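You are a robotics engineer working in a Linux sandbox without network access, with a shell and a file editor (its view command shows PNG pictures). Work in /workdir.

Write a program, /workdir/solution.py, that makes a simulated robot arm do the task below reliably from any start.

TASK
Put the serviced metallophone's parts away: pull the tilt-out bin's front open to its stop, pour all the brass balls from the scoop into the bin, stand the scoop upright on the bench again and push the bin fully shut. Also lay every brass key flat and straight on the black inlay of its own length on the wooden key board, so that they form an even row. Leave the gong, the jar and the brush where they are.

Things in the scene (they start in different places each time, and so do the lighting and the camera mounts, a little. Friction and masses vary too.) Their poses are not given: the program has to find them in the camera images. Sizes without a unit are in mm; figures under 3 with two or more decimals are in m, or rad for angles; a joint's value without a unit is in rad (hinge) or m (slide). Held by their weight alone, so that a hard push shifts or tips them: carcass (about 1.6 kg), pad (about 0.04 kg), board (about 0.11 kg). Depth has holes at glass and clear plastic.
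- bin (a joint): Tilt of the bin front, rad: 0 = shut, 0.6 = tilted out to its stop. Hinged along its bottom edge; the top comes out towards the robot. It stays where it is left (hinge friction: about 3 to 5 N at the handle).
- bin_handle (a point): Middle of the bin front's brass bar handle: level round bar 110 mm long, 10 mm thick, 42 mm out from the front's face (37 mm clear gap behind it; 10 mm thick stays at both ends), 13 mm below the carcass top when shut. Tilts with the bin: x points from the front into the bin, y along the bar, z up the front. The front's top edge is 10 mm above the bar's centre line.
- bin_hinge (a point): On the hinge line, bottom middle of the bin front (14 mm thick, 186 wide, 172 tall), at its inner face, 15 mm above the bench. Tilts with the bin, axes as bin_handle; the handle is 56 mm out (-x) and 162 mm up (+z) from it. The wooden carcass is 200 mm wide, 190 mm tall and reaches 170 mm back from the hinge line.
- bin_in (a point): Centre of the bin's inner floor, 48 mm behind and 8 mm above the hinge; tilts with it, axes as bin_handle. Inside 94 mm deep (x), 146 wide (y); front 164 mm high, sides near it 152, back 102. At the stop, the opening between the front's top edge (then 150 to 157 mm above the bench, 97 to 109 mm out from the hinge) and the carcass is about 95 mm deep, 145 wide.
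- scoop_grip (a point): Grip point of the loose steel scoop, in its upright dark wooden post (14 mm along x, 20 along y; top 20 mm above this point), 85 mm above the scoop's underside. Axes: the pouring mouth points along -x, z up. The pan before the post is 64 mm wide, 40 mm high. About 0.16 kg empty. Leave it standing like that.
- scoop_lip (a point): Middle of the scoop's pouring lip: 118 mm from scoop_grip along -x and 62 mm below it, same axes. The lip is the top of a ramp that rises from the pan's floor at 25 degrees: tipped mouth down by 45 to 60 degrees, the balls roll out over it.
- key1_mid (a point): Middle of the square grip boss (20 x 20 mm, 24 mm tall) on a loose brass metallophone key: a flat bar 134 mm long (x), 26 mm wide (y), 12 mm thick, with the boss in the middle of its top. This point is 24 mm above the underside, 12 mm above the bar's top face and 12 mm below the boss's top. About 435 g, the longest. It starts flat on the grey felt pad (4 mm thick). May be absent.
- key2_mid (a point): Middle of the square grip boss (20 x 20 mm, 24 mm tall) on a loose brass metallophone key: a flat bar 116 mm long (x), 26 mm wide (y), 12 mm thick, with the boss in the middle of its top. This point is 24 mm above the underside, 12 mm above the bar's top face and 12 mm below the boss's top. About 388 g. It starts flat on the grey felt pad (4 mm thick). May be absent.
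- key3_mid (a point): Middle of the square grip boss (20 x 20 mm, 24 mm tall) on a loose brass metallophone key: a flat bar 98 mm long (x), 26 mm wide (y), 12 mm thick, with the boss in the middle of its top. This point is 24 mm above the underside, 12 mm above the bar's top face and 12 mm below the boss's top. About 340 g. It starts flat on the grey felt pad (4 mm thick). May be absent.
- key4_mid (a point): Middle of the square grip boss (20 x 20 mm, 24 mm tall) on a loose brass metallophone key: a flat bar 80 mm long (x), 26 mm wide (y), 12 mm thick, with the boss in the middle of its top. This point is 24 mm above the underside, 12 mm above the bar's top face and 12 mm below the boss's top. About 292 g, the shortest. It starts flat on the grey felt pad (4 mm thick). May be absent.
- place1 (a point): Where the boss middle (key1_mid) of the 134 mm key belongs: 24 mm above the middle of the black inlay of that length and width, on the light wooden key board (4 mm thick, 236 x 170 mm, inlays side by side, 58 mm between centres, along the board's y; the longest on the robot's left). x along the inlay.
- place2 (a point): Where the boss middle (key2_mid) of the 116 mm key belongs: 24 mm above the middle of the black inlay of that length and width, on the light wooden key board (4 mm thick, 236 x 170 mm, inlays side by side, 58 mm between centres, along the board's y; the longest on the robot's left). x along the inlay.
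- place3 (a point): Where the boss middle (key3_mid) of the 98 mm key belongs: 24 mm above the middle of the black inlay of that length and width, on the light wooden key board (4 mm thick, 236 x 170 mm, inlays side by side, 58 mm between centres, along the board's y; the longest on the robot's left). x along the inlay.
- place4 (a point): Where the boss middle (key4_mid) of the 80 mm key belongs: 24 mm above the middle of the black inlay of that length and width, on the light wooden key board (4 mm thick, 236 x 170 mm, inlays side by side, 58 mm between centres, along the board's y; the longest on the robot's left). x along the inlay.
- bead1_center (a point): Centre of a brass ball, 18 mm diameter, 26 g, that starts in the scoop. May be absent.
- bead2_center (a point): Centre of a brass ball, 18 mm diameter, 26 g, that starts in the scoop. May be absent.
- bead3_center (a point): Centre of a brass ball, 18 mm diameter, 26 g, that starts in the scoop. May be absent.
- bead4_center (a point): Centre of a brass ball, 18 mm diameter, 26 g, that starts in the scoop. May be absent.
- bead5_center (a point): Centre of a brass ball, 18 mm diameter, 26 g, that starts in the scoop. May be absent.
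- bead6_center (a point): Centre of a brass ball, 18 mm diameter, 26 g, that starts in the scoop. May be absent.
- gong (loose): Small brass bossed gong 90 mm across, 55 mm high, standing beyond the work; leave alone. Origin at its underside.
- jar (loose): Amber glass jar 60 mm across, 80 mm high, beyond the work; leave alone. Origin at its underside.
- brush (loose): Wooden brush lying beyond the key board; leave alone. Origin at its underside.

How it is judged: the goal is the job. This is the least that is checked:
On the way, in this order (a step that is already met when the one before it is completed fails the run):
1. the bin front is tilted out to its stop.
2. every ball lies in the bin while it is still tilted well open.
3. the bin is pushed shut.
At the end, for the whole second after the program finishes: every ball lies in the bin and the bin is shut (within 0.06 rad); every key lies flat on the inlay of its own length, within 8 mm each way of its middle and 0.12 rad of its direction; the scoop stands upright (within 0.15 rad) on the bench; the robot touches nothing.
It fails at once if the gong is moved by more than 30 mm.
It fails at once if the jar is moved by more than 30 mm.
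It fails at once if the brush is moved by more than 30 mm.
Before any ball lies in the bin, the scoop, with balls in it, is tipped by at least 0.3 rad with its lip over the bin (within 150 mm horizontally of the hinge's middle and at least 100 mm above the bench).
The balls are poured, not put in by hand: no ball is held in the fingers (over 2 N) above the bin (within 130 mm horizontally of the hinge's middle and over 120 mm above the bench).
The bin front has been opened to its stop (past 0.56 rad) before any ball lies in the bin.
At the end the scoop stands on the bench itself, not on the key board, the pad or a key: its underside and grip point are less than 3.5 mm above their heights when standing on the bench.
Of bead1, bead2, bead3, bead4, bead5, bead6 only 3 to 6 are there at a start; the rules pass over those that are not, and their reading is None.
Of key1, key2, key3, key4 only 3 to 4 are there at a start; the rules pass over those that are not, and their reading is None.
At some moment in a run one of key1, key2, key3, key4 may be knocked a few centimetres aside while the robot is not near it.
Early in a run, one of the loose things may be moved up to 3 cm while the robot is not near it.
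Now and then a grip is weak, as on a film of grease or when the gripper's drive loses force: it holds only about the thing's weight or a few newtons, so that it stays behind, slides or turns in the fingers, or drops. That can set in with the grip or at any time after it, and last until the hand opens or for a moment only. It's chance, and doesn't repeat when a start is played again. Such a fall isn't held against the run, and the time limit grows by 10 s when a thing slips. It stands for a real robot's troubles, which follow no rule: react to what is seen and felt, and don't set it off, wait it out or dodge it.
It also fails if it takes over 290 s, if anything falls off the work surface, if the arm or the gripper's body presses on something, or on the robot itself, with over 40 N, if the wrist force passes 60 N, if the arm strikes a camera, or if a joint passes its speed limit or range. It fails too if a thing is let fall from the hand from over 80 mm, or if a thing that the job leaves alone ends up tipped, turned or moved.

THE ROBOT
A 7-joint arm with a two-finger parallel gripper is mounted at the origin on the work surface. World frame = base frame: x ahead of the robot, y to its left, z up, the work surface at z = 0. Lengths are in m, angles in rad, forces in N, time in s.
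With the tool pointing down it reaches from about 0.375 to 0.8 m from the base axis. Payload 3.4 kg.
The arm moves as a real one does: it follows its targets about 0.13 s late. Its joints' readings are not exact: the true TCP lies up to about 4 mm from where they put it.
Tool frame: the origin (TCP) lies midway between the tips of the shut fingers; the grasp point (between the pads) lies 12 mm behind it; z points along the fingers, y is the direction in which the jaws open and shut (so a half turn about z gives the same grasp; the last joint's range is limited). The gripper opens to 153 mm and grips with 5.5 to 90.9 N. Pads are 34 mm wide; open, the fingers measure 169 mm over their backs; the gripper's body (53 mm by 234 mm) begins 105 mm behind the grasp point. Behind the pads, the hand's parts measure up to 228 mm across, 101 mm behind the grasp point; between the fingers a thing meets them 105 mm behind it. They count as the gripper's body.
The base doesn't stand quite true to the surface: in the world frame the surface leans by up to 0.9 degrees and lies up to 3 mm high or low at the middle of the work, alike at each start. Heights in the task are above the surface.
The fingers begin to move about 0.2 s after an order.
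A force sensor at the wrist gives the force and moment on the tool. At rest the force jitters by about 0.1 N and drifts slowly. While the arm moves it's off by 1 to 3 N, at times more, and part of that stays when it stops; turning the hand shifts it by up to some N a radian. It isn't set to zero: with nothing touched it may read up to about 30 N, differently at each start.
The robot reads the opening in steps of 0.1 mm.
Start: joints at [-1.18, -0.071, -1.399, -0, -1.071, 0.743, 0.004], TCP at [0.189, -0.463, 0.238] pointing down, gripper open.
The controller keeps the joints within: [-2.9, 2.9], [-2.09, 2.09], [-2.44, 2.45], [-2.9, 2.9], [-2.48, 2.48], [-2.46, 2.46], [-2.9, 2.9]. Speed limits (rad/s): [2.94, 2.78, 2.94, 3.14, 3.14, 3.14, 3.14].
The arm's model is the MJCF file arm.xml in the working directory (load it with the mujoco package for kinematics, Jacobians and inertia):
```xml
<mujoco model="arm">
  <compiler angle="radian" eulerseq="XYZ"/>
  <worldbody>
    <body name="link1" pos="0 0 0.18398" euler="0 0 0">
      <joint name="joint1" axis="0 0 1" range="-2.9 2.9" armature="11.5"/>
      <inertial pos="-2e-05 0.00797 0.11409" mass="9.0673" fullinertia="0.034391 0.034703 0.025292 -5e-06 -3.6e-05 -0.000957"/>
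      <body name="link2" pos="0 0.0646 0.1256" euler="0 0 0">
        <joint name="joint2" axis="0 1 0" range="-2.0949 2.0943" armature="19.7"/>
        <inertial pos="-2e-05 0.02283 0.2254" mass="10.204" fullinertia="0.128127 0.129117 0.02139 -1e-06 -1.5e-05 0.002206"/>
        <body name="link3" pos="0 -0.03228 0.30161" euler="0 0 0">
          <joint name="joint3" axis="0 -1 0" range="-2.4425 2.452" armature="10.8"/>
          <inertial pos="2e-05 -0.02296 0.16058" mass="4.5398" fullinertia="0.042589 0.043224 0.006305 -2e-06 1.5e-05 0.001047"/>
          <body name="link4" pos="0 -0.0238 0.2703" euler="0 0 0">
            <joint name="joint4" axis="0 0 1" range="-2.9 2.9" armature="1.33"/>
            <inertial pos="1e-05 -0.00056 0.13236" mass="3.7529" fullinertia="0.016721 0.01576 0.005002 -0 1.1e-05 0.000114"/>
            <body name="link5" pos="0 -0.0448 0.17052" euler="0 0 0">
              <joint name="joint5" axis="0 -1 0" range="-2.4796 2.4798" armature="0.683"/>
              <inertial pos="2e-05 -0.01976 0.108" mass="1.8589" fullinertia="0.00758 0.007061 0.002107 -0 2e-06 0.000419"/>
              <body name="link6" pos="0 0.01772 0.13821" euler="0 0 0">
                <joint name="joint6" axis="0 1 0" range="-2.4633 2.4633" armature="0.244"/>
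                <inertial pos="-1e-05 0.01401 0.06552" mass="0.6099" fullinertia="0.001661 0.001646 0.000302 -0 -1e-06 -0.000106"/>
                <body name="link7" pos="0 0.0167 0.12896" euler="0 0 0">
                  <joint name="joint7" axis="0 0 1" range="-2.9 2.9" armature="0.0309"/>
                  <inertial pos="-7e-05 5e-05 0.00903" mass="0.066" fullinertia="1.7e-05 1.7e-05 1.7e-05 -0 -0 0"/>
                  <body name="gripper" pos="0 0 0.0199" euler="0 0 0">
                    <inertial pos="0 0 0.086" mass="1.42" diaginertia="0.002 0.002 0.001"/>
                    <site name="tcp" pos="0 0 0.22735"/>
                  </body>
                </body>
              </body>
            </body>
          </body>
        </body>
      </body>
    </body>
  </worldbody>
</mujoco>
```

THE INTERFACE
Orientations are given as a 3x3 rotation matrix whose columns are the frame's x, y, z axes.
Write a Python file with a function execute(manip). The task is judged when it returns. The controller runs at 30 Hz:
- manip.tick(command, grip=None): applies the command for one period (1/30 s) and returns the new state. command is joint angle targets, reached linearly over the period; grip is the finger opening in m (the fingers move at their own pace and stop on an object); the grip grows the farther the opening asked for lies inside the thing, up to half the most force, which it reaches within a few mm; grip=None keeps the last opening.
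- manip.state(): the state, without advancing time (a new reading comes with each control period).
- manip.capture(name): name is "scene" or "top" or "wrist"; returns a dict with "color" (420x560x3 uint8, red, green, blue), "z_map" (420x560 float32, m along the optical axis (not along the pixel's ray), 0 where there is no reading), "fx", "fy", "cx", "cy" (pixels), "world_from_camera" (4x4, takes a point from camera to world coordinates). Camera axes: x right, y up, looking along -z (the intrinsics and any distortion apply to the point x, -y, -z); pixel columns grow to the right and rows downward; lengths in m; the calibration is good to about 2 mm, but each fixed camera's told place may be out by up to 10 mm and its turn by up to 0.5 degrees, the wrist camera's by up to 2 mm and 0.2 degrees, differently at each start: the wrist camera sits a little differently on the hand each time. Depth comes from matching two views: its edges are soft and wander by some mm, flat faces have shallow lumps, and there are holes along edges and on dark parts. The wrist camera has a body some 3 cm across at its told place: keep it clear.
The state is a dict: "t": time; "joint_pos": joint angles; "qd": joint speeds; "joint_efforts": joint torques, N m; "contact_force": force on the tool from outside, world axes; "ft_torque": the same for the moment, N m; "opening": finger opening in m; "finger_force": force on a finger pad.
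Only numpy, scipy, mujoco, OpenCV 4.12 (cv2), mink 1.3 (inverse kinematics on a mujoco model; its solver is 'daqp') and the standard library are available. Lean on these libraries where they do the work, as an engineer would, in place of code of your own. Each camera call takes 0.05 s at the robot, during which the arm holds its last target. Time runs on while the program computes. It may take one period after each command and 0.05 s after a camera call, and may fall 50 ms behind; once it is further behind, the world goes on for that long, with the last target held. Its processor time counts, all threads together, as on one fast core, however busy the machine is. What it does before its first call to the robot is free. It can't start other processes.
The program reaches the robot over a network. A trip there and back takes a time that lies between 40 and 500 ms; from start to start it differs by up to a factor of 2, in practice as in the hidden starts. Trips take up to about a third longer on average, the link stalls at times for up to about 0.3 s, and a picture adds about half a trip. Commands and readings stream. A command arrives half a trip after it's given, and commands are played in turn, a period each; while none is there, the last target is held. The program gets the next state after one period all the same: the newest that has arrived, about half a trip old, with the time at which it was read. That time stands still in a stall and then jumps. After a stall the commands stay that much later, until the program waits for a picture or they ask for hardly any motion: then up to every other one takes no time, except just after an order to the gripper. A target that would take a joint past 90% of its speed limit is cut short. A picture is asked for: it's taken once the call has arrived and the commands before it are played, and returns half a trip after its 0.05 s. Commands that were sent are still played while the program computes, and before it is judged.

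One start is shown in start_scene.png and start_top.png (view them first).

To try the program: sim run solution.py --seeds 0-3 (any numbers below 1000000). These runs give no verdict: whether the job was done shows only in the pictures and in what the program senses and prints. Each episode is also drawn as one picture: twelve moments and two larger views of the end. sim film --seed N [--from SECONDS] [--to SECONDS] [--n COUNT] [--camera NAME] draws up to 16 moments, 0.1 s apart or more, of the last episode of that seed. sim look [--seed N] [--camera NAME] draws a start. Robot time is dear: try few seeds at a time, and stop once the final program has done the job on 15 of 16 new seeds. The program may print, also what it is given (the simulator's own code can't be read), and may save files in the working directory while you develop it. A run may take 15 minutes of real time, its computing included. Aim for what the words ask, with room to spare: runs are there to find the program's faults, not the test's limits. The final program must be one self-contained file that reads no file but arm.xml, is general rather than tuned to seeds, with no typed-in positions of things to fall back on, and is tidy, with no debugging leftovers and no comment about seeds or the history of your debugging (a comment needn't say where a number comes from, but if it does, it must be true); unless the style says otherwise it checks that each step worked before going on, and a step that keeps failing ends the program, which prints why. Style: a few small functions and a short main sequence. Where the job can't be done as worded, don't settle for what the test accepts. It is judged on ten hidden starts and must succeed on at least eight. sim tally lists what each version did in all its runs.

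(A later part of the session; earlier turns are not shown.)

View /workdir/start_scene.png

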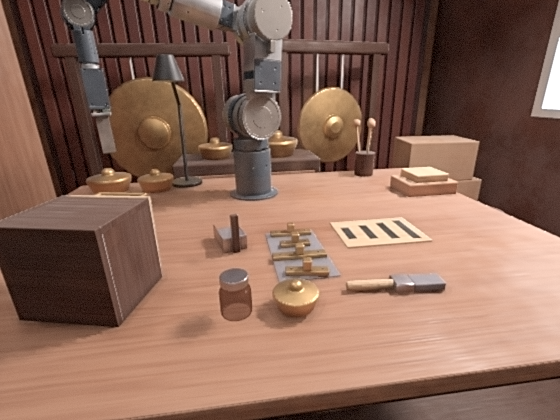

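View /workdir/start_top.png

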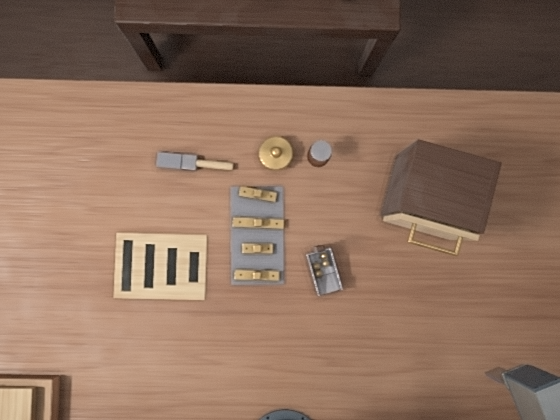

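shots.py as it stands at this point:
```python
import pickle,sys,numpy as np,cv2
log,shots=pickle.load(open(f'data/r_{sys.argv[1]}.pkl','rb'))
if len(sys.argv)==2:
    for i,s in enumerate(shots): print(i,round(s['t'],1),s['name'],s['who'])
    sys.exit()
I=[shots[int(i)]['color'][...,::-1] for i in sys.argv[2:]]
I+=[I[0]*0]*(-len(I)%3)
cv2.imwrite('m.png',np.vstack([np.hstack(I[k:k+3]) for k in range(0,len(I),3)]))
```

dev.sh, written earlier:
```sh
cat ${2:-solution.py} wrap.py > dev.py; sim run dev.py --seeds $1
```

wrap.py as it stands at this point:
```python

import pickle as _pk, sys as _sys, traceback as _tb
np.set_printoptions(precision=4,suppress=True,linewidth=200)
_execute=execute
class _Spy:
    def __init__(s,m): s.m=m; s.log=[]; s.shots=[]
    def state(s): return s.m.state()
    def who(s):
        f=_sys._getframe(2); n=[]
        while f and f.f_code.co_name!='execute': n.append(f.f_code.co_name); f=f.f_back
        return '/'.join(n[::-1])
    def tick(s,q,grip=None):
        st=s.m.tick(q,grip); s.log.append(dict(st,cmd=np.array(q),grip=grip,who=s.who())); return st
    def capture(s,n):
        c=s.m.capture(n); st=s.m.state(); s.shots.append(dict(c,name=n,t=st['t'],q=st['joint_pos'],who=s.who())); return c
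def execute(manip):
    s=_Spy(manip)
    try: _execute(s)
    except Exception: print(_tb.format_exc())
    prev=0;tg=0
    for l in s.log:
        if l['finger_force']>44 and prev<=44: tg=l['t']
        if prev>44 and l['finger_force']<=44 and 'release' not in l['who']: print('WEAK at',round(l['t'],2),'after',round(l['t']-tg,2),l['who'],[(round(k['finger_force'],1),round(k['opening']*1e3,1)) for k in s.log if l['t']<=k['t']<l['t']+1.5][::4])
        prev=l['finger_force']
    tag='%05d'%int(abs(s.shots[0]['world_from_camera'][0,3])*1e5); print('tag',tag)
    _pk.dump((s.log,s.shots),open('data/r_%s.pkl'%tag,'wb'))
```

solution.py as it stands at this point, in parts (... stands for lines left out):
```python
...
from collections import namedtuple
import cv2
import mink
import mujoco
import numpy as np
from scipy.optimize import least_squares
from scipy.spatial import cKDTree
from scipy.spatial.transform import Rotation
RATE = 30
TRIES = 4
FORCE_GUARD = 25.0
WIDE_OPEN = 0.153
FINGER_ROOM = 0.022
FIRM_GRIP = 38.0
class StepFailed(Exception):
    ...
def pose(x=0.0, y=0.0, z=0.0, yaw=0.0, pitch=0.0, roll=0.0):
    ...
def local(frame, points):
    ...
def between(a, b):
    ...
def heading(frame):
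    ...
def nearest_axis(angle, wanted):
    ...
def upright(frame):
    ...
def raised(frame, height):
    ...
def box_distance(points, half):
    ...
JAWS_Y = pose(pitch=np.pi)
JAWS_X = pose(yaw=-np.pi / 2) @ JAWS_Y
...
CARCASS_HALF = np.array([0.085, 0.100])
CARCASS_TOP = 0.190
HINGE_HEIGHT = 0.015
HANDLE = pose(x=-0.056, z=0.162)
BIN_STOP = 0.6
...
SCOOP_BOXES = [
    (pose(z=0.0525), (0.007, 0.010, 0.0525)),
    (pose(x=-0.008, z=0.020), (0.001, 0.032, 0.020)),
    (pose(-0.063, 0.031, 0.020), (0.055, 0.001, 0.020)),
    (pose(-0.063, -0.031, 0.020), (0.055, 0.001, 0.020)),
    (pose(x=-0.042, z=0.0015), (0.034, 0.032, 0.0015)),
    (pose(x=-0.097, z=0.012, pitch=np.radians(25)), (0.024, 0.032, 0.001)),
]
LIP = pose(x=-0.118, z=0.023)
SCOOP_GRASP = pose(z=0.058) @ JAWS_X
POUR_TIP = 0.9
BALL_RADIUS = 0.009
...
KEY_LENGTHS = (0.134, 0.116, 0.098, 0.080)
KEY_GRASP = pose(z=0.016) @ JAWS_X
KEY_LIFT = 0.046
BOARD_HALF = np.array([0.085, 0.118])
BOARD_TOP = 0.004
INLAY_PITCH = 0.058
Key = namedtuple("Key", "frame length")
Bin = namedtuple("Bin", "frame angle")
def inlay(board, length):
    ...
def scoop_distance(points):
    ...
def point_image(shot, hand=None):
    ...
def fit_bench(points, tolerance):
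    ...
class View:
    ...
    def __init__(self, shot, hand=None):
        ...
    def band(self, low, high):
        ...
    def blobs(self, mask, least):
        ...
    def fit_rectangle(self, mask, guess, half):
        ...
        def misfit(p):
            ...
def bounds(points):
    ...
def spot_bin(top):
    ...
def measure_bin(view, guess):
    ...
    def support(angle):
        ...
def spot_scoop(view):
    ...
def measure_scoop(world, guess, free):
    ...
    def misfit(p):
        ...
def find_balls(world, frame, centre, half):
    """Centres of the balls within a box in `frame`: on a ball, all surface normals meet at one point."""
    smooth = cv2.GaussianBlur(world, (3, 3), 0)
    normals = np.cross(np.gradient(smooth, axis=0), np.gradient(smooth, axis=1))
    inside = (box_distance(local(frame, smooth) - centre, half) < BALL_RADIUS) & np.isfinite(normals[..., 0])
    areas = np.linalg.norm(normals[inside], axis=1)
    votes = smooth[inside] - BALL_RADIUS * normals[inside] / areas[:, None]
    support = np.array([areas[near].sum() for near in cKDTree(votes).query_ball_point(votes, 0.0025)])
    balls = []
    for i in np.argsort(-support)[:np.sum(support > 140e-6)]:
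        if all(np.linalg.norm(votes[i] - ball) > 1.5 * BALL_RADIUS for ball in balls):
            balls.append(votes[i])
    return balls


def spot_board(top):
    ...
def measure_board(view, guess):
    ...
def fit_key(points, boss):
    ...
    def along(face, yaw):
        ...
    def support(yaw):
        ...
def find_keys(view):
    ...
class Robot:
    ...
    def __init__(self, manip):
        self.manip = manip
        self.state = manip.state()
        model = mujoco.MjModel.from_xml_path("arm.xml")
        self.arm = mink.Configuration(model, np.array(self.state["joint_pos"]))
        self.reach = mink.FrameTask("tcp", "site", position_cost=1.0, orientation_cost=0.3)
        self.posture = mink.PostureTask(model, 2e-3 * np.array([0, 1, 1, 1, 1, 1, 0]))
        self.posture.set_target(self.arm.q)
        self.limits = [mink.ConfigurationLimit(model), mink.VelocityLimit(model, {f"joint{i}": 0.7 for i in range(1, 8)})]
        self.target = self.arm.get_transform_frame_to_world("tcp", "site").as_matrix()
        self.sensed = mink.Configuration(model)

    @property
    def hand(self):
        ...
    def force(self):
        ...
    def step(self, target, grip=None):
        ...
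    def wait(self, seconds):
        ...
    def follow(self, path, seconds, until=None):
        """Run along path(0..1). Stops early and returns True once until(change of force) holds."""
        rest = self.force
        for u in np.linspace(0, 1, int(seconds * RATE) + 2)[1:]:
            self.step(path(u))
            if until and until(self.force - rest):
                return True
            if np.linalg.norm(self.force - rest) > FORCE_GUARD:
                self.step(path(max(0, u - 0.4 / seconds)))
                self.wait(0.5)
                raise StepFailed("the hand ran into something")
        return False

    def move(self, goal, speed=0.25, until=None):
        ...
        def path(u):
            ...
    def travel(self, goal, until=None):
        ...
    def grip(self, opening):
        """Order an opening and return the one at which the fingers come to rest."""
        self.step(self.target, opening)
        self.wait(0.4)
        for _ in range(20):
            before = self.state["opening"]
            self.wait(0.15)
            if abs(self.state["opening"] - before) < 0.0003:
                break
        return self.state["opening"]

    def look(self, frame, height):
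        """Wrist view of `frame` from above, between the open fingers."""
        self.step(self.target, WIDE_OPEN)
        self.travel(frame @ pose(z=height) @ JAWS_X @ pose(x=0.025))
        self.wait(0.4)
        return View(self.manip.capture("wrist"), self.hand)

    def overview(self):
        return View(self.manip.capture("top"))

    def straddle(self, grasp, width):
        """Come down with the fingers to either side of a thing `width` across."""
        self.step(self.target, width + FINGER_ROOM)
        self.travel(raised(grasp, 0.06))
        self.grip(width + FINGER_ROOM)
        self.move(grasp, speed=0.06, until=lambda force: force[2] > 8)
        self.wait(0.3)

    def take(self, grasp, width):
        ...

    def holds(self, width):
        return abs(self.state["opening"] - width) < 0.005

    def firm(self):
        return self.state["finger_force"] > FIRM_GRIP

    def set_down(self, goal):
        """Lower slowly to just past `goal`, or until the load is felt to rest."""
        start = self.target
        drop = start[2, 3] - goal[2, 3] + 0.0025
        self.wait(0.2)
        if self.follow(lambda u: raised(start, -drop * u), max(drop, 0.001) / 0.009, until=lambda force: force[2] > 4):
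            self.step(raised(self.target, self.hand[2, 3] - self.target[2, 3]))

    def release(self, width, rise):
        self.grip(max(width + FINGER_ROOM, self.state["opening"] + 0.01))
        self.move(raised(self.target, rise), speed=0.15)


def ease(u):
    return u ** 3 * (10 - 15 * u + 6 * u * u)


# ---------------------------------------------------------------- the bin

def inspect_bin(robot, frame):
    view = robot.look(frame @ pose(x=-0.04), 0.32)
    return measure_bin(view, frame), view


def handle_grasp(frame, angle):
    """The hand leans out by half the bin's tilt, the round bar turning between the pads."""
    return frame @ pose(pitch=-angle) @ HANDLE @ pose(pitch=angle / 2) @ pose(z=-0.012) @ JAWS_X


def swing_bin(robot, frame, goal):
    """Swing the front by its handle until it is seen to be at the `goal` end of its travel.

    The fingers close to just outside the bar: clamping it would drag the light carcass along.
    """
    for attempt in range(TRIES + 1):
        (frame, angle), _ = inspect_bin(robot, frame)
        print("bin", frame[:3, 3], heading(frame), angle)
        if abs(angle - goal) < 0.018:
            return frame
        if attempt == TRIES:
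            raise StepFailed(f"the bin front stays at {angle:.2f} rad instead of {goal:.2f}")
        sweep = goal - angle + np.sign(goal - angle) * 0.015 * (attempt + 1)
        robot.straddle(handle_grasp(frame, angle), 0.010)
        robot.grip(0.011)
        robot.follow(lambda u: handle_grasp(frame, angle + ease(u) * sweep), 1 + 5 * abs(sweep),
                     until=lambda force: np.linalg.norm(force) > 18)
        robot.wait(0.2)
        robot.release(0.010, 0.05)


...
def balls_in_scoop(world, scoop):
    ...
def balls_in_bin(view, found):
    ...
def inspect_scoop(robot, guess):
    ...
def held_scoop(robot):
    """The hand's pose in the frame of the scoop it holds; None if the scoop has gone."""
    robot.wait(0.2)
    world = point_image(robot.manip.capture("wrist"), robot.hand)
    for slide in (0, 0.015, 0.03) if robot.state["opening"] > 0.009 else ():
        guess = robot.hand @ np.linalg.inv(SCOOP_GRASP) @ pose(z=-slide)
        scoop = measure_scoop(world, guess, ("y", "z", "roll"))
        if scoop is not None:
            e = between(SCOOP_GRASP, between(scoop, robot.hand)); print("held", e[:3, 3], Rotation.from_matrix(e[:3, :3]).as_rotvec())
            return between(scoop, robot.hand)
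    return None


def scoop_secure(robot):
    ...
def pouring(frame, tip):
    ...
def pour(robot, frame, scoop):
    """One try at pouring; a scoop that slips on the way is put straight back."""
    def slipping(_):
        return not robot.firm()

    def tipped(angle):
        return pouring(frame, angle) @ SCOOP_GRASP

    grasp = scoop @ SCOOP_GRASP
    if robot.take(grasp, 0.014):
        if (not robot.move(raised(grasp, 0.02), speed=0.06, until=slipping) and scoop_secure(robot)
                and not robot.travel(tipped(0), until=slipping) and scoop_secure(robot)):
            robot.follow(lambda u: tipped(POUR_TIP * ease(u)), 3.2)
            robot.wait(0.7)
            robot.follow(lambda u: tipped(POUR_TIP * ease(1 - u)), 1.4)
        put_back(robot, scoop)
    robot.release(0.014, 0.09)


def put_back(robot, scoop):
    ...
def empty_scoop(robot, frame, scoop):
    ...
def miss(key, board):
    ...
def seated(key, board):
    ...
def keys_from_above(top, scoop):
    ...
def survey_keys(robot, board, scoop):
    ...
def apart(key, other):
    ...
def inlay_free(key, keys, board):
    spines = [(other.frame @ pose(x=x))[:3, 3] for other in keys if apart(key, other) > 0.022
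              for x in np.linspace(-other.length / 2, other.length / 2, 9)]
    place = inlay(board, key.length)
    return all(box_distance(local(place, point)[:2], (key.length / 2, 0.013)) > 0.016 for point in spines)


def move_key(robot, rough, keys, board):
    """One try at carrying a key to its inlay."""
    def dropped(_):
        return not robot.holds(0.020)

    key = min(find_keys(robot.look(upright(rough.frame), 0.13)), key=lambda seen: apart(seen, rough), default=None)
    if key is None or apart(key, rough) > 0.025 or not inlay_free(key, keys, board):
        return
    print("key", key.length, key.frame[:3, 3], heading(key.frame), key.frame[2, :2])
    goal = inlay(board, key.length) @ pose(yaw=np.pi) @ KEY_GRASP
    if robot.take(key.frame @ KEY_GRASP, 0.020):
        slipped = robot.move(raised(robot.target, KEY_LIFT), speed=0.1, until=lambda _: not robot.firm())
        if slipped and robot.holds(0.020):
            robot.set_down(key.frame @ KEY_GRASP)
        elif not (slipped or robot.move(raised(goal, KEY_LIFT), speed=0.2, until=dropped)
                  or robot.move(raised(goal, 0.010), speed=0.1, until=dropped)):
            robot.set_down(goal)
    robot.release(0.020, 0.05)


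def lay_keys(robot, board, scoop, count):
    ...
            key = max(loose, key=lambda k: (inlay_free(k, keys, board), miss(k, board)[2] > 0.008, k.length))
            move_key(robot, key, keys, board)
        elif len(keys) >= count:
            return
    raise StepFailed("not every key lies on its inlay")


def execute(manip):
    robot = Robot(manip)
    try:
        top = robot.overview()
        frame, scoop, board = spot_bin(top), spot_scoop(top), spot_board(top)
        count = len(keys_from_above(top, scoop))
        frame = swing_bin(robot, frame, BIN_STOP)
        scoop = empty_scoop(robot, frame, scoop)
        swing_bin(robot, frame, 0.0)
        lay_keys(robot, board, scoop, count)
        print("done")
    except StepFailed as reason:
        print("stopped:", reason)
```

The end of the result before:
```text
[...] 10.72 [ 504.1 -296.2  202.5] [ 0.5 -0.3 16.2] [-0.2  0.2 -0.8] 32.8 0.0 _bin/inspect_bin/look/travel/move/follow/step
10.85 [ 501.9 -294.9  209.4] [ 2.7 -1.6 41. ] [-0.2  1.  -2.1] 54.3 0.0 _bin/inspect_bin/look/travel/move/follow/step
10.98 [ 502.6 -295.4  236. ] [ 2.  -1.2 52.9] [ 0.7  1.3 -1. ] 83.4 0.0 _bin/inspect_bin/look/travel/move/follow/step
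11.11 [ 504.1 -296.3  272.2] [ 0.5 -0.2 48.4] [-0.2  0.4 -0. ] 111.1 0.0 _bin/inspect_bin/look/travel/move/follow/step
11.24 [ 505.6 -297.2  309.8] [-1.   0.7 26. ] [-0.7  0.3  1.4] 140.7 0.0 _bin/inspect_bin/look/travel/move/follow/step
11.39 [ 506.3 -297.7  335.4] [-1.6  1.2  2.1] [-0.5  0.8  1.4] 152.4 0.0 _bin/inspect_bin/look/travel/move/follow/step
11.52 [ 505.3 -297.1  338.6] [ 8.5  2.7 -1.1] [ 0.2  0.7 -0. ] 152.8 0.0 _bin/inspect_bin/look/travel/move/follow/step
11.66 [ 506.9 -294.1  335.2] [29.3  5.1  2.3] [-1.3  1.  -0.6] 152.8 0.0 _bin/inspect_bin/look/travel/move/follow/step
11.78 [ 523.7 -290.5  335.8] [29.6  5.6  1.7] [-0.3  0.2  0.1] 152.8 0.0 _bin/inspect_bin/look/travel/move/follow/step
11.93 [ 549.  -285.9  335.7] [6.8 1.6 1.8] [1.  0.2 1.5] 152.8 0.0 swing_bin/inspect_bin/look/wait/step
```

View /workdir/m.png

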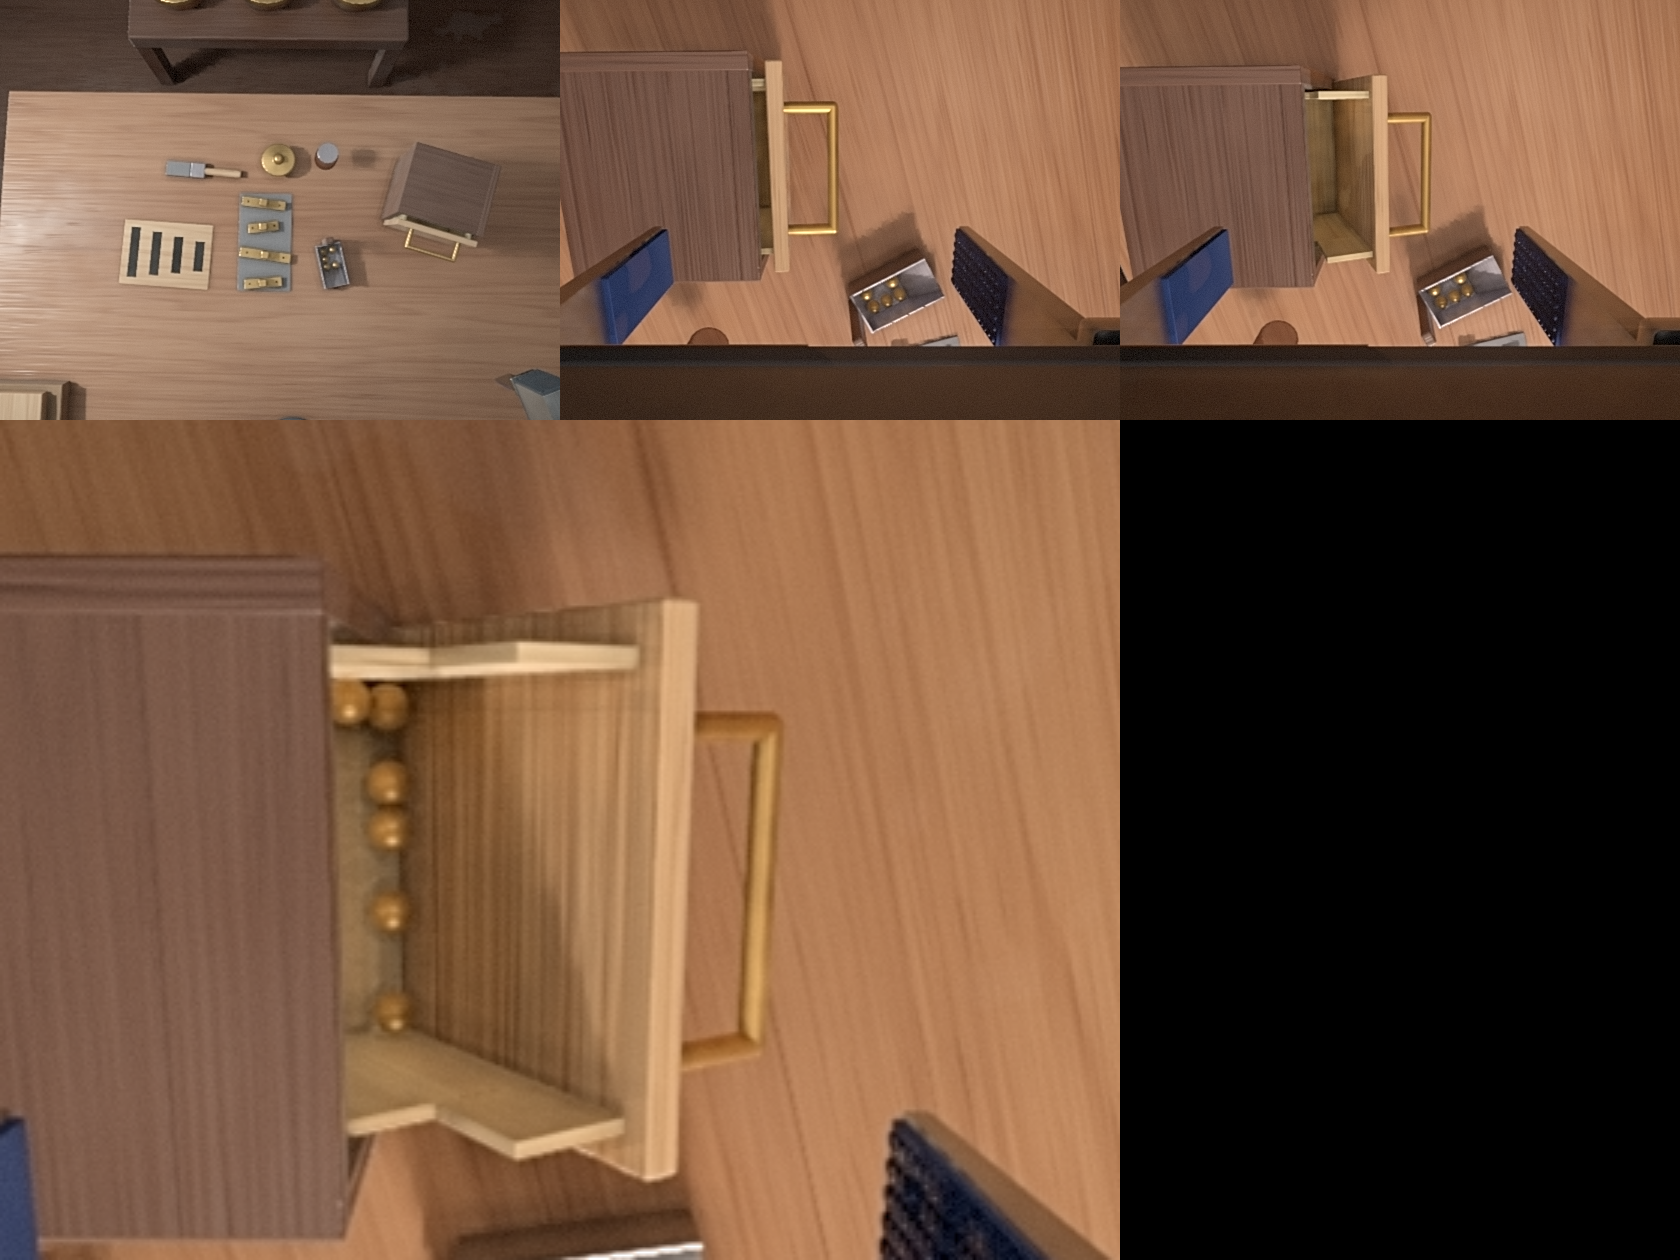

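```bash
cd /workdir; python plot.py 47823 64.6 66.2 2; python shots.py 47823 | sed -n 12,20p; python shots.py 47823 0 13 14 16 17 20;  python plot.py 49447 37.5 39 3
```

View /workdir/m.png

```text
64.62 [500.   85.5  82.5] [-0.2  0.1 -3.7] [-0.2  0.   0.2] 42.0 0.0 _keys/move_key/take/straddle/move/follow/step
64.69 [500.1  85.6  82.2] [-0.3  0.  -6.1] [-0.4 -0.1  0.1] 42.0 0.0 _keys/move_key/take/straddle/move/follow/step
64.76 [500.4  85.6  81.6] [-0.6 -0.1 -9.1] [-0.1  0.1  0.1] 42.0 0.0 _keys/move_key/take/straddle/move/follow/step
64.82 [500.6  85.7  80.3] [ -0.8  -0.1 -12.1] [-0.  -0.2  0.2] 42.0 0.0 _keys/move_key/take/straddle/move/follow/step
64.89 [500.5  85.7  77.4] [ -0.8  -0.1 -14.1] [0.1 0.2 0.5] 42.0 0.0 _keys/move_key/take/straddle/move/follow/step
64.96 [500.3  85.7  73.7] [ -0.6  -0.1 -15.8] [ 0.1 -0.7  0.5] 42.0 0.0 _keys/move_key/take/straddle/move/follow/step
65.03 [500.1  85.6  69.2] [ -0.3  -0.1 -16.9] [0.2 0.6 0.4] 42.0 0.0 _keys/move_key/take/straddle/move/follow/step
65.08 [499.8  85.6  64.8] [ -0.   -0.  -18.1] [-0.4  0.3 -0.1] 42.0 0.0 _keys/move_key/take/straddle/move/follow/step
65.16 [499.6  85.5  58.7] [  0.2   0.  -17.3] [ 0.1 -0.1  0.4] 42.0 0.0 _keys/move_key/take/straddle/move/follow/step
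65.22 [499.5  85.5  53. ] [  0.3   0.1 -16.6] [-0.7  0.2  0.2] 42.0 0.0 _keys/move_key/take/straddle/move/follow/step
65.29 [499.4  85.5  47.4] [  0.4   0.1 -15.3] [-0.   0.2  0.3] 42.0 0.0 _keys/move_key/take/straddle/move/follow/step
65.36 [499.3  85.5  42.1] [  0.5   0.1 -13.5] [-0.3 -0.2  0. ] 42.0 0.0 _keys/move_key/take/straddle/move/follow/step
65.42 [499.5  85.4  38.9] [  0.3   0.2 -11.8] [-14.    1.8  76. ] 42.0 38.3 lay_keys/move_key/take/straddle/wait/step
65.49 [501.4  85.7  35.5] [-1.6 -0.1 -8.4] [ 0.4  0.5 -0.6] 42.0 0.2 lay_keys/move_key/take/straddle/wait/step
65.55 [501.1  85.7  31.1] [-1.3 -0.1 -4.1] [ 0.8 -0.2 -0.9] 42.0 0.0 lay_keys/move_key/take/straddle/wait/step
65.61 [499.   85.3  27.5] [ 0.7  0.3 -0.4] [-0.1 -0.7 -0.4] 42.0 0.0 lay_keys/move_key/take/straddle/wait/step
65.69 [497.8  85.1  25.5] [2.  0.5 1.6] [-0.4  0.  -0.6] 42.0 0.0 lay_keys/move_key/take/straddle/wait/step
65.76 [498.4  85.2  25.7] [1.3 0.4 1.4] [-0.2 -0.2 -0.3] 42.0 0.0 lay_keys/move_key/take/grip/wait/step
65.83 [499.   85.3  26.1] [0.8 0.3 1. ] [ 0.   0.  -0.2] 42.0 0.0 lay_keys/move_key/take/grip/wait/step
65.89 [499.5  85.4  26.5] [0.3 0.2 0.5] [-0.1  0.1 -0.2] 42.0 0.0 lay_keys/move_key/take/grip/wait/step
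65.95 [499.7  85.4  26.8] [0.1 0.2 0.2] [-0.4  0.  -0.2] 42.0 0.0 lay_keys/move_key/take/grip/wait/step
66.02 [499.8  85.4  27. ] [-0.   0.1  0.1] [-0.3 -0.1  0. ] 39.4 0.0 lay_keys/move_key/take/grip/wait/step
66.08 [499.8  85.5  27. ] [-0.1  0.1  0. ] [-0.3 -0.  -0.1] 28.3 0.0 lay_keys/move_key/take/grip/wait/step
66.16 [499.9  85.6  27.1] [-0.1 -0.  -0. ] [-0.1 -1.1 -0.4] 19.6 45.5 lay_keys/move_key/take/grip/wait/step
11 59.8 wrist lay_keys/survey_keys/look
12 60.1 top lay_keys/survey_keys/overview
13 62.7 wrist lay_keys/move_key/look
14 70.4 wrist lay_keys/survey_keys/look
15 70.7 top lay_keys/survey_keys/overview
16 73.5 wrist lay_keys/move_key/look
17 86.9 wrist lay_keys/survey_keys/look
18 87.3 top lay_keys/survey_keys/overview
19 89.9 wrist lay_keys/move_key/look
37.52 [ 554.4 -120.4   66.1] [-0.2  0.  -3.3] [ 0.  -0.3 -1.4] 13.8 45.5 mpty_scoop/pour/put_back/set_down/follow/step
37.62 [ 554.4 -120.4   65.6] [-0.2  0.  -3.7] [ 0.1 -0.3 -1.5] 13.8 45.5 mpty_scoop/pour/put_back/set_down/follow/step
37.71 [ 554.4 -120.4   64.9] [-0.2  0.  -3.9] [ 0.3  0.  -1.5] 13.8 45.5 mpty_scoop/pour/put_back/set_down/follow/step
37.83 [ 554.2 -120.4   63.6] [-0.  -0.  -3.5] [ 0.1 -0.1 -2. ] 13.8 45.5 mpty_scoop/pour/put_back/set_down/follow/step
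37.92 [ 554.2 -120.3   62.7] [ 0.  -0.1 -3.5] [ 0.1 -0.2 -1.6] 13.8 45.5 mpty_scoop/pour/put_back/set_down/follow/step
38.02 [ 554.2 -120.4   61.9] [ 0.1 -0.  -3.5] [ 0.1 -0.1 -1.5] 13.8 45.5 mpty_scoop/pour/put_back/set_down/follow/step
38.12 [ 554.2 -120.3   61. ] [-0.  -0.1 -3.5] [-0.1 -0.1 -1.5] 13.8 45.5 mpty_scoop/pour/put_back/set_down/follow/step
38.23 [ 554.4 -120.3   60.3] [-0.1 -0.1 -3.7] [-0.1  1.7  8.1] 13.8 45.5 mpty_scoop/pour/put_back/set_down/follow/step
38.33 [ 554.4 -120.3   60.2] [-0.2 -0.1  0.1] [-1.6  1.5 10.9] 13.8 45.5 empty_scoop/pour/release/grip/wait/step
38.42 [ 554.6 -120.3   60.2] [-0.3 -0.1  0.1] [-3.4  2.5 19.3] 13.8 45.5 empty_scoop/pour/release/grip/wait/step
38.51 [ 554.6 -120.3   60.1] [-0.4 -0.1  0.2] [-4.9  2.8 25.7] 13.8 45.5 empty_scoop/pour/release/grip/wait/step
38.62 [ 554.7 -120.4   60.2] [-0.5 -0.   0.1] [-2.2  0.7 10.5] 13.8 45.5 empty_scoop/pour/release/grip/wait/step
38.73 [ 554.8 -120.4   60.2] [-0.5 -0.   0.1] [-2.   0.5  9.2] 13.8 45.5 empty_scoop/pour/release/grip/wait/step
38.83 [ 554.8 -120.4   60.1] [-0.5 -0.   0.1] [-0.2 -0.2 -0.2] 25.9 0.0 empty_scoop/pour/release/grip/wait/step
38.91 [ 554.7 -120.4   60.1] [-0.5 -0.   0.1] [-0.1 -0.3  0.3] 34.2 0.0 empty_scoop/pour/release/grip/wait/step
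```

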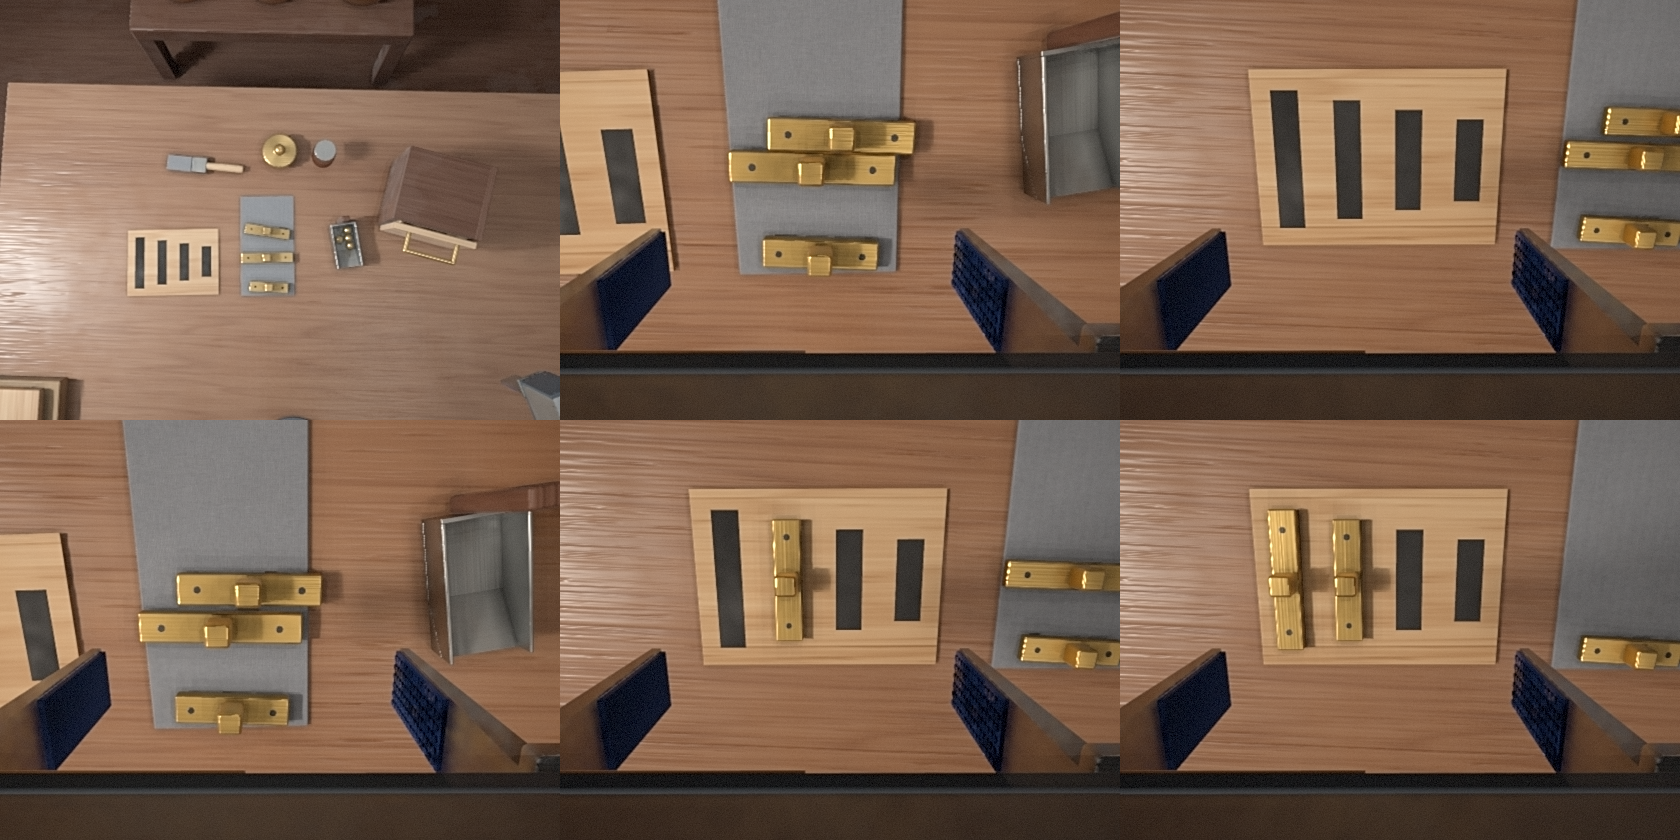

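```bash
cd /workdir; cat > ed.py <<'E'
s=open('solution.py').read()
def cut(a,b,new):
    global s
    i=s.index(a);j=s.index(b,i) if b else len(s);s=s[:i]+new+s[j:]
def rep(a,b):
    global s
    assert a in s,a
    s=s.replace(a,b)
def save(): open('solution.py','w').write(s)
E
cat > e1.py <<'E'
exec(open('ed.py').read())
rep("        self.sensed = mink.Configuration(model)\n","""        self.sensed = mink.Configuration(model)
        self.mount = between(self.hand, manip.capture("wrist")["world_from_camera"])
""")
rep('''        self.wait(0.4)
        return View(self.manip.capture("wrist"), self.hand)
''','''        self.wait(0.4)
        return View(*self.wrist_shot())

    def wrist_shot(self):
        """A wrist picture and the hand's pose at the moment it was taken."""
        shot = self.manip.capture("wrist")
        return shot, shot["world_from_camera"] @ np.linalg.inv(self.mount)
''')
cut("    def straddle","    def holds",'''    def creep(self, goal, speed):
        """Move slowly and straight to `goal`; on meeting something, ease off and return True."""
        start = self.target
        shift = goal[:3, 3] - start[:3, 3]
        touched = self.follow(lambda u: pose(*u * shift) @ start, np.linalg.norm(shift) / speed,
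                              until=lambda force: force[2] > 4.5)
        if touched:
            self.step(pose(*self.hand[:3, 3] - self.target[:3, 3] + (0, 0, 0.001)) @ self.target)
        return touched

    def straddle(self, grasp, width, depth):
        """Bring the fingers down by `depth` to either side of a thing; False if they met something."""
        above = grasp @ pose(z=-depth - 0.007)
        self.step(self.target, width + FINGER_ROOM)
        self.travel(raised(above, 0.02))
        self.grip(width + FINGER_ROOM)
        self.move(above, speed=0.08)
        self.wait(0.3)
        blocked = self.creep(grasp, 0.02)
        self.wait(0.3)
        return not blocked

    def take(self, grasp, width, depth):
        if not self.straddle(grasp, width, depth):
            return False
        self.grip(width - 0.01)
        return self.holds(width) and self.firm()

''')
cut("    def set_down","    def release",'''    def set_down(self, goal):
        self.wait(0.2)
        self.creep(raised(goal, -0.0015), 0.009)

''')
rep("self.step(path(max(0, u - 0.4 / seconds)))","self.step(self.hand)")
cut("def inspect_bin","def handle_grasp",'''def inspect_bin(robot, frame, height=0.32):
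    view = robot.look(frame @ pose(x=-0.06), height)
    return measure_bin(view, frame), view


''')
cut("        sweep = goal","        robot.release(0.010",'''        (frame, angle), _ = inspect_bin(robot, frame, height=0.22)
        print("   bin", frame[:3, 3], heading(frame), angle)
        sweep = goal - angle + np.sign(goal - BIN_STOP / 2) * 0.015 * (attempt + 1)
        if robot.straddle(handle_grasp(frame, angle), 0.010, depth=0.017):
            robot.grip(0.011)
            robot.follow(lambda u: handle_grasp(frame, angle + ease(u) * sweep), 1 + 5 * abs(sweep),
                         until=lambda force: np.linalg.norm(force) > 18)
            robot.wait(0.2)
''')
rep('''    world = point_image(robot.manip.capture("wrist"), robot.hand)
''','''    shot, hand = robot.wrist_shot()
    world = point_image(shot, hand)
''')
rep("guess = robot.hand @","guess = hand @");rep("between(scoop, robot.hand)","between(scoop, hand)")
rep("robot.take(grasp, 0.014)","robot.take(grasp, 0.014, depth=0.047)")
cut("def move_key","def execute",'''def key_grasp(view, key):
    """The grasp in the key's frame, shifted sideways as needed to keep the fingers off its neighbours."""
    points = local(key.frame, view.world.reshape(-1, 3))
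    points = points[(points[:, 2] > 0.018) & (box_distance(points[:, :2], (0.012, 0.012)) > 0.003), :2]

    def room(shift):
        return np.min(box_distance(points - (0, shift), (0.032, 0.017)), initial=0.012)

    return pose(y=max((0, 0.004, -0.004, 0.008, -0.008), key=room)) @ KEY_GRASP


def move_key(robot, rough, keys, board):
    """One try at carrying a key to its inlay; returns the key's length if it got there."""
    def dropped(_):
        return not robot.holds(0.020)

    view = robot.look(upright(rough.frame), 0.13)
    key = min(find_keys(view), key=lambda seen: apart(seen, rough), default=None)
    if key is None or apart(key, rough) > 0.025 or not inlay_free(key, keys, board):
        return None
    grasp = key_grasp(view, key)
    print("key", key.length, key.frame[:3, 3], heading(key.frame), key.frame[2, :2], grasp[1, 3])
    goal = inlay(board, key.length) @ pose(yaw=np.pi) @ grasp
    arrived = False
    if robot.take(key.frame @ grasp, 0.020, depth=0.020):
        if robot.move(raised(robot.target, KEY_LIFT), speed=0.1, until=lambda _: not robot.firm()):
            goal = key.frame @ grasp
        else:
            arrived = not (robot.move(raised(goal, KEY_LIFT), speed=0.2, until=dropped)
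                           or robot.move(raised(goal, 0.014), speed=0.1, until=dropped))
        if robot.holds(0.020):
            robot.set_down(goal)
    robot.release(0.020, 0.05)
    return key.length if arrived else None


def lay_keys(robot, board, scoop, count):
    """Keys lying on others go first, then the longest, so that no key is carried over a laid one.

    The small error seen in each laid key is taken off the aim for the next.
    """
    trim, laid = np.zeros(2), None
    for _ in range(count + 2 * TRIES):
        board, keys = survey_keys(robot, board, scoop)
        print("board", board[:3, 3], heading(board), len(keys), [(k.length, miss(k, board)) for k in keys if abs(miss(k, board)[1]) < .05])
        for key in keys:
            if key.length == laid and np.abs(miss(key, board)[:2]).max() < 0.007:
                trim -= 0.7 * miss(key, board)[:2]
        loose = [key for key in keys if not seated(key, board)]
        if not loose and len(keys) >= count:
            return
        key = max(loose, key=lambda k: (inlay_free(k, keys, board), miss(k, board)[2] > 0.008, k.length), default=None)
        laid = key and move_key(robot, key, keys, board @ pose(*trim))
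    raise StepFailed("not every key lies on its inlay")


''')
save()
w=open('wrap.py').read().replace("s.shots[0]['world","s.shots[1]['world")
w=w.replace("    prev=0","""    F=np.array([np.linalg.norm(l['contact_force']-s.log[5]['contact_force']) for l in s.log])
    for i in range(len(F)):
        if F[i]>20 and F[i]==F[max(0,i-30):i+30].max(): print('PEAK',round(s.log[i]['t'],2),round(F[i]),s.log[i]['who'])
    prev=0""")
open('wrap.py','w').write(w)
E
python e1.py
cat > t6.py <<'E'
src=open('solution.py').read().replace('140e-6','45e-6').replace("balls.append(votes[i])","balls.append(votes[i]);print(round(support[i]*1e6),end=' ')")
exec(src);import glob,pickle
m=mujoco.MjModel.from_xml_path('arm.xml');c=mink.Configuration(m)
def fk(q): c.update(q);return c.get_transform_frame_to_world('tcp','site').as_matrix()
for fn in sorted(glob.glob('data/r_*')):
    log,shots=pickle.load(open(fn,'rb'));b=spot_bin(View([s for s in shots if s['name']=='top'][0]));print(fn)
    for s in shots:
        if 'inspect_bin' in s['who']:
            v=View(s,fk(s['q']));B=measure_bin(v,b);b=B.frame
            if B.angle>.5: balls_in_bin(v,B);print('|')
E
python t6.py
```

```text
data/r_47823.pkl
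50 47 46 |
401 334 325 236 45 |
372 349 324 298 51 |
data/r_48243.pkl
49 48 48 |
367 357 350 325 |
427 385 335 331 47 |
data/r_48431.pkl
50 48 47 46 46 45 |
402 364 361 320 285 46 |
442 378 362 356 353 51 47 45 |
data/r_49447.pkl
46 46 46 |
407 373 349 266 236 193 |
404 333 315 303 207 179 |
data/r_49736.pkl
|
373 362 335 268 242 138 47 |
387 344 307 302 262 132 50 47 |
data/r_50993.pkl
49 49 |
362 329 298 277 271 57 47 |
362 327 326 253 251 50 49 |
data/r_51986.pkl
45 |
417 315 303 278 274 49 47 |
387 341 339 291 258 47 |
```

```bash
cd /workdir; cat > e2.py <<'E'
exec(open('ed.py').read())
rep("support > 140e-6","support > 100e-6")
save()
E
python e2.py
cat > inj.py <<'E'

class _Inj:
    def __init__(s,m): s.m=m; s.t0=None; s.delay=None; s.on=False; s.done=False; s.first=True
    def state(s): return s.m.state()
    def capture(s,n):
        c=s.m.capture(n)
        if n=='top' and s.delay is None: s.delay=DELAYS.get('%05d'%int(abs(c['world_from_camera'][0,3])*1e5),3.); print('delay',s.delay)
        return c
    def tick(s,q,grip=None):
        st=s.m.state()
        if s.t0 is None and st['finger_force']>44 and abs(st['opening']-WIDTH)<.001: s.t0=st['t']
        if s.t0 and not s.done and st['t']>s.t0+s.delay: s.done=True; grip=WIDTH-.00005; s.t1=st['t']; print('loosened at',st['t'])
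        elif s.done and s.first and st['t']>s.t1+.8: s.first=False; grip=WIDTH-.01 if grip is None else grip
        return s.m.tick(q,grip)
_e0=execute
def execute(manip): _e0(_Inj(manip))
E
(cat solution.py; echo "WIDTH=.014;DELAYS={'49736':2.2,'50993':3.6,'51986':6.0,'49447':10.5}
def lay_keys(*a): pass
"; cat inj.py) > inj_sol.py; sh dev.sh 2,3,5,6 inj_sol.py
```

```text
seed 2: ran (79.32 s, 2.16 s of it while the program computed)
  peaks (forces smoothed over 0.04 s; joint_speed as a share of its limit): {'wrist_N': 17.72, 'joint_speed': 0.56}
  printed:
    delay 2.2
    bin [ 0.5555 -0.3313  0.0183] -0.261608423104826 0.07000000000000002
       bin [ 0.5549 -0.3317  0.0181] -0.2667530887029555 0.07000000000000002
    bin [ 0.556  -0.3315  0.0184] -0.2632937233709122 0.6000000000000001
    scoop [ 0.5882 -0.1186  0.0021] -0.12754715445579298 6
    held [0.0007 0.     0.0009] [-0.     -0.0008  0.    ]
    loosened at 28.825
    held [0.0008 0.     0.0008] [-0.      0.0023  0.    ]
    scoop [ 0.5902 -0.1179  0.0021] -0.12759404898560586 6
    held [ 0.0009 -0.      0.0009] [ 0.     -0.0044 -0.    ]
    held [ 0.0005 -0.      0.001 ] [-0.      0.0031 -0.    ]
    held [ 0.0007 -0.      0.001 ] [ 0.     -0.0007 -0.    ]
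    scoop [ 0.5919 -0.1175  0.0021] -0.1267546272373774 0
    in bin 6 6
    bin [ 0.5559 -0.3315  0.0184] -0.2625331567259736 0.6000000000000001
       bin [ 0.5554 -0.3317  0.0182] -0.2657172386297905 0.6000000000000001
    bin [ 0.5586 -0.3327  0.0184] -0.2606823058647944 0.010000000000000009
    done
    WEAK at 29.16 after 2.54 empty_scoop/pour/travel/move/follow/step/tick [(21.3, 13.9), (4.2, 14.1), (4.1, 14.1), (4.3, 14.1), (4.5, 14.1), (4.2, 14.1), (45.5, 13.8), (45.4, 13.8), (45.4, 13.8), (45.4, 13.8), (45.4, 13.8)]
    tag 49736
seed 3: ran (63.73 s, 1.81 s of it while the program computed)
  peaks (forces smoothed over 0.04 s; joint_speed as a share of its limit): {'wrist_N': 14.16, 'joint_speed': 0.59}
  printed:
    delay 3.6
    bin [ 0.5458 -0.3487  0.0195] -0.11835750521096709 0.010000000000000009
       bin [ 0.5449 -0.3492  0.0193] -0.11957878455851116 0.010000000000000009
    bin [ 0.5459 -0.3485  0.0195] -0.11671522721546163 0.6000000000000001
    scoop [ 0.5623 -0.0926  0.0032] 0.15285980692065212 5
    held [0.0007 0.     0.0005] [-0.      0.0018  0.    ]
    loosened at 30.5417
    held [0.0006 0.     0.0006] [-0.      0.0041  0.    ]
    held [ 0.0006 -0.      0.0004] [-0.      0.0018  0.    ]
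    scoop [ 0.5646 -0.0916  0.0032] 0.15769432395959002 0
    in bin 5 5
    bin [ 0.5459 -0.3493  0.0194] -0.113789749664183 0.6000000000000001
       bin [ 0.5452 -0.3496  0.0194] -0.11775709173302908 0.6000000000000001
    bin [ 0.5477 -0.3499  0.0194] -0.11042606379338361 -0.004999999999999994
    done
    WEAK at 31.02 after 4.11 empty_scoop/pour/follow/step/tick [(5.0, 14.1), (5.1, 14.1), (5.1, 14.1), (5.0, 14.1), (5.1, 14.1), (45.4, 13.8), (45.4, 13.8), (45.4, 13.8), (45.4, 13.8), (45.4, 13.8), (45.4, 13.8), (45.4, 13.8)]
    tag 50993
seed 5: ran (88.91 s, 2.91 s of it while the program computed)
  peaks (forces smoothed over 0.04 s; joint_speed as a share of its limit): {'wrist_N': 15.02, 'joint_speed': 0.54}
  printed:
    delay 10.5
    bin [ 0.5812 -0.3078  0.0181] -0.2089779100817835 0.0050000000000000044
       bin [ 0.5805 -0.3083  0.0177] -0.21077476265640693 0.0050000000000000044
    bin [ 0.5812 -0.3076  0.018 ] -0.21060358905771057 0.6000000000000001
    scoop [ 0.5543 -0.1211  0.0021] -0.2573756389048004 6
    scoop [ 0.5554 -0.1216  0.0021] -0.2560114151158822 6
    held [0.0009 0.     0.0005] [ 0.      0.0045 -0.    ]
    loosened at 38.3
    held [ 0.0007  0.     -0.0002] [ 0.     -0.0024 -0.    ]
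    scoop [ 0.5572 -0.1211  0.0021] -0.2485259977135213 6
    held [0.0009 0.     0.0004] [-0.     -0.0002 -0.    ]
    held [0.0007 0.     0.0005] [ 0.     -0.0013 -0.    ]
    held [0.0011 0.     0.0005] [-0.     0.004  0.   ]
    scoop [ 0.559  -0.1203  0.0021] -0.24757604416286966 0
    in bin 6 6
    bin [ 0.581  -0.3078  0.018 ] -0.20625173152449536 0.5950000000000001
       bin [ 0.5805 -0.3086  0.0178] -0.21285290685905517 0.5950000000000001
    bin [ 0.5839 -0.3092  0.018 ] -0.2045408310917029 0.010000000000000009
    done
    WEAK at 38.63 after 1.67 empty_scoop/pour/travel/move/follow/step/tick [(12.3, 13.9), (5.1, 14.1), (5.2, 14.1), (5.1, 14.1), (5.3, 14.1), (45.4, 13.8), (45.4, 13.8), (45.4, 13.8), (45.4, 13.8), (45.4, 13.8)]
    tag 49447
seed 6: ran (63.49 s, 1.98 s of it while the program computed)
  peaks (forces smoothed over 0.04 s; joint_speed as a share of its limit): {'wrist_N': 7.26, 'joint_speed': 0.58}
  printed:
    delay 6.0
    bin [ 0.5684 -0.3366  0.0199] -0.17835904757145288 0.12000000000000002
       bin [ 0.5676 -0.3373  0.0198] -0.17962040050596012 0.11500000000000002
    bin [ 0.5685 -0.3369  0.0199] -0.17602197305258058 0.6000000000000001
    scoop [ 0.5801 -0.0877  0.0035] 0.12075784970797362 5
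    held [ 0.0007 -0.      0.0007] [ 0.     -0.0021  0.    ]
    held [0.0006 0.     0.0007] [-0.      0.0007 -0.    ]
    loosened at 32.625
    held [ 0.0008 -0.      0.0005] [-0.      0.0021 -0.    ]
    scoop [ 0.5822 -0.0866  0.0035] 0.12376808341818633 0
    in bin 5 5
    bin [ 0.5687 -0.3369  0.0199] -0.1747216789267902 0.6000000000000001
       bin [ 0.5678 -0.3373  0.0198] -0.1778174127044833 0.6000000000000001
    bin [ 0.5695 -0.3369  0.0199] -0.17534685868053235 6.938893903907228e-18
    done
    WEAK at 33.06 after 6.47 empty_scoop/pour/follow/step/tick [(3.0, 13.9), (1.2, 13.9), (1.2, 13.9), (1.3, 13.9), (1.3, 13.9), (1.3, 13.9), (45.5, 13.8), (41.0, 13.8), (32.4, 13.8), (32.3, 13.8), (32.3, 13.8), (32.3, 13.8)]
    WEAK at 33.99 after 0.13 empty_scoop/pour/wait/step/tick [(41.0, 13.8), (32.4, 13.8), (32.3, 13.8), (32.3, 13.8), (32.3, 13.8), (32.3, 13.8), (32.3, 13.8), (32.3, 13.8), (32.3, 13.8), (32.3, 13.8), (32.3, 13.8), (32.3, 13.8)]
    tag 51986
seed 2 drawn, picture: /workdir/pics/film_15_2.png
seed 3 drawn, picture: /workdir/pics/film_15_3.png
seed 5 drawn, picture: /workdir/pics/film_15_5.png
seed 6 drawn, picture: /workdir/pics/film_15_6.png
4 run
```

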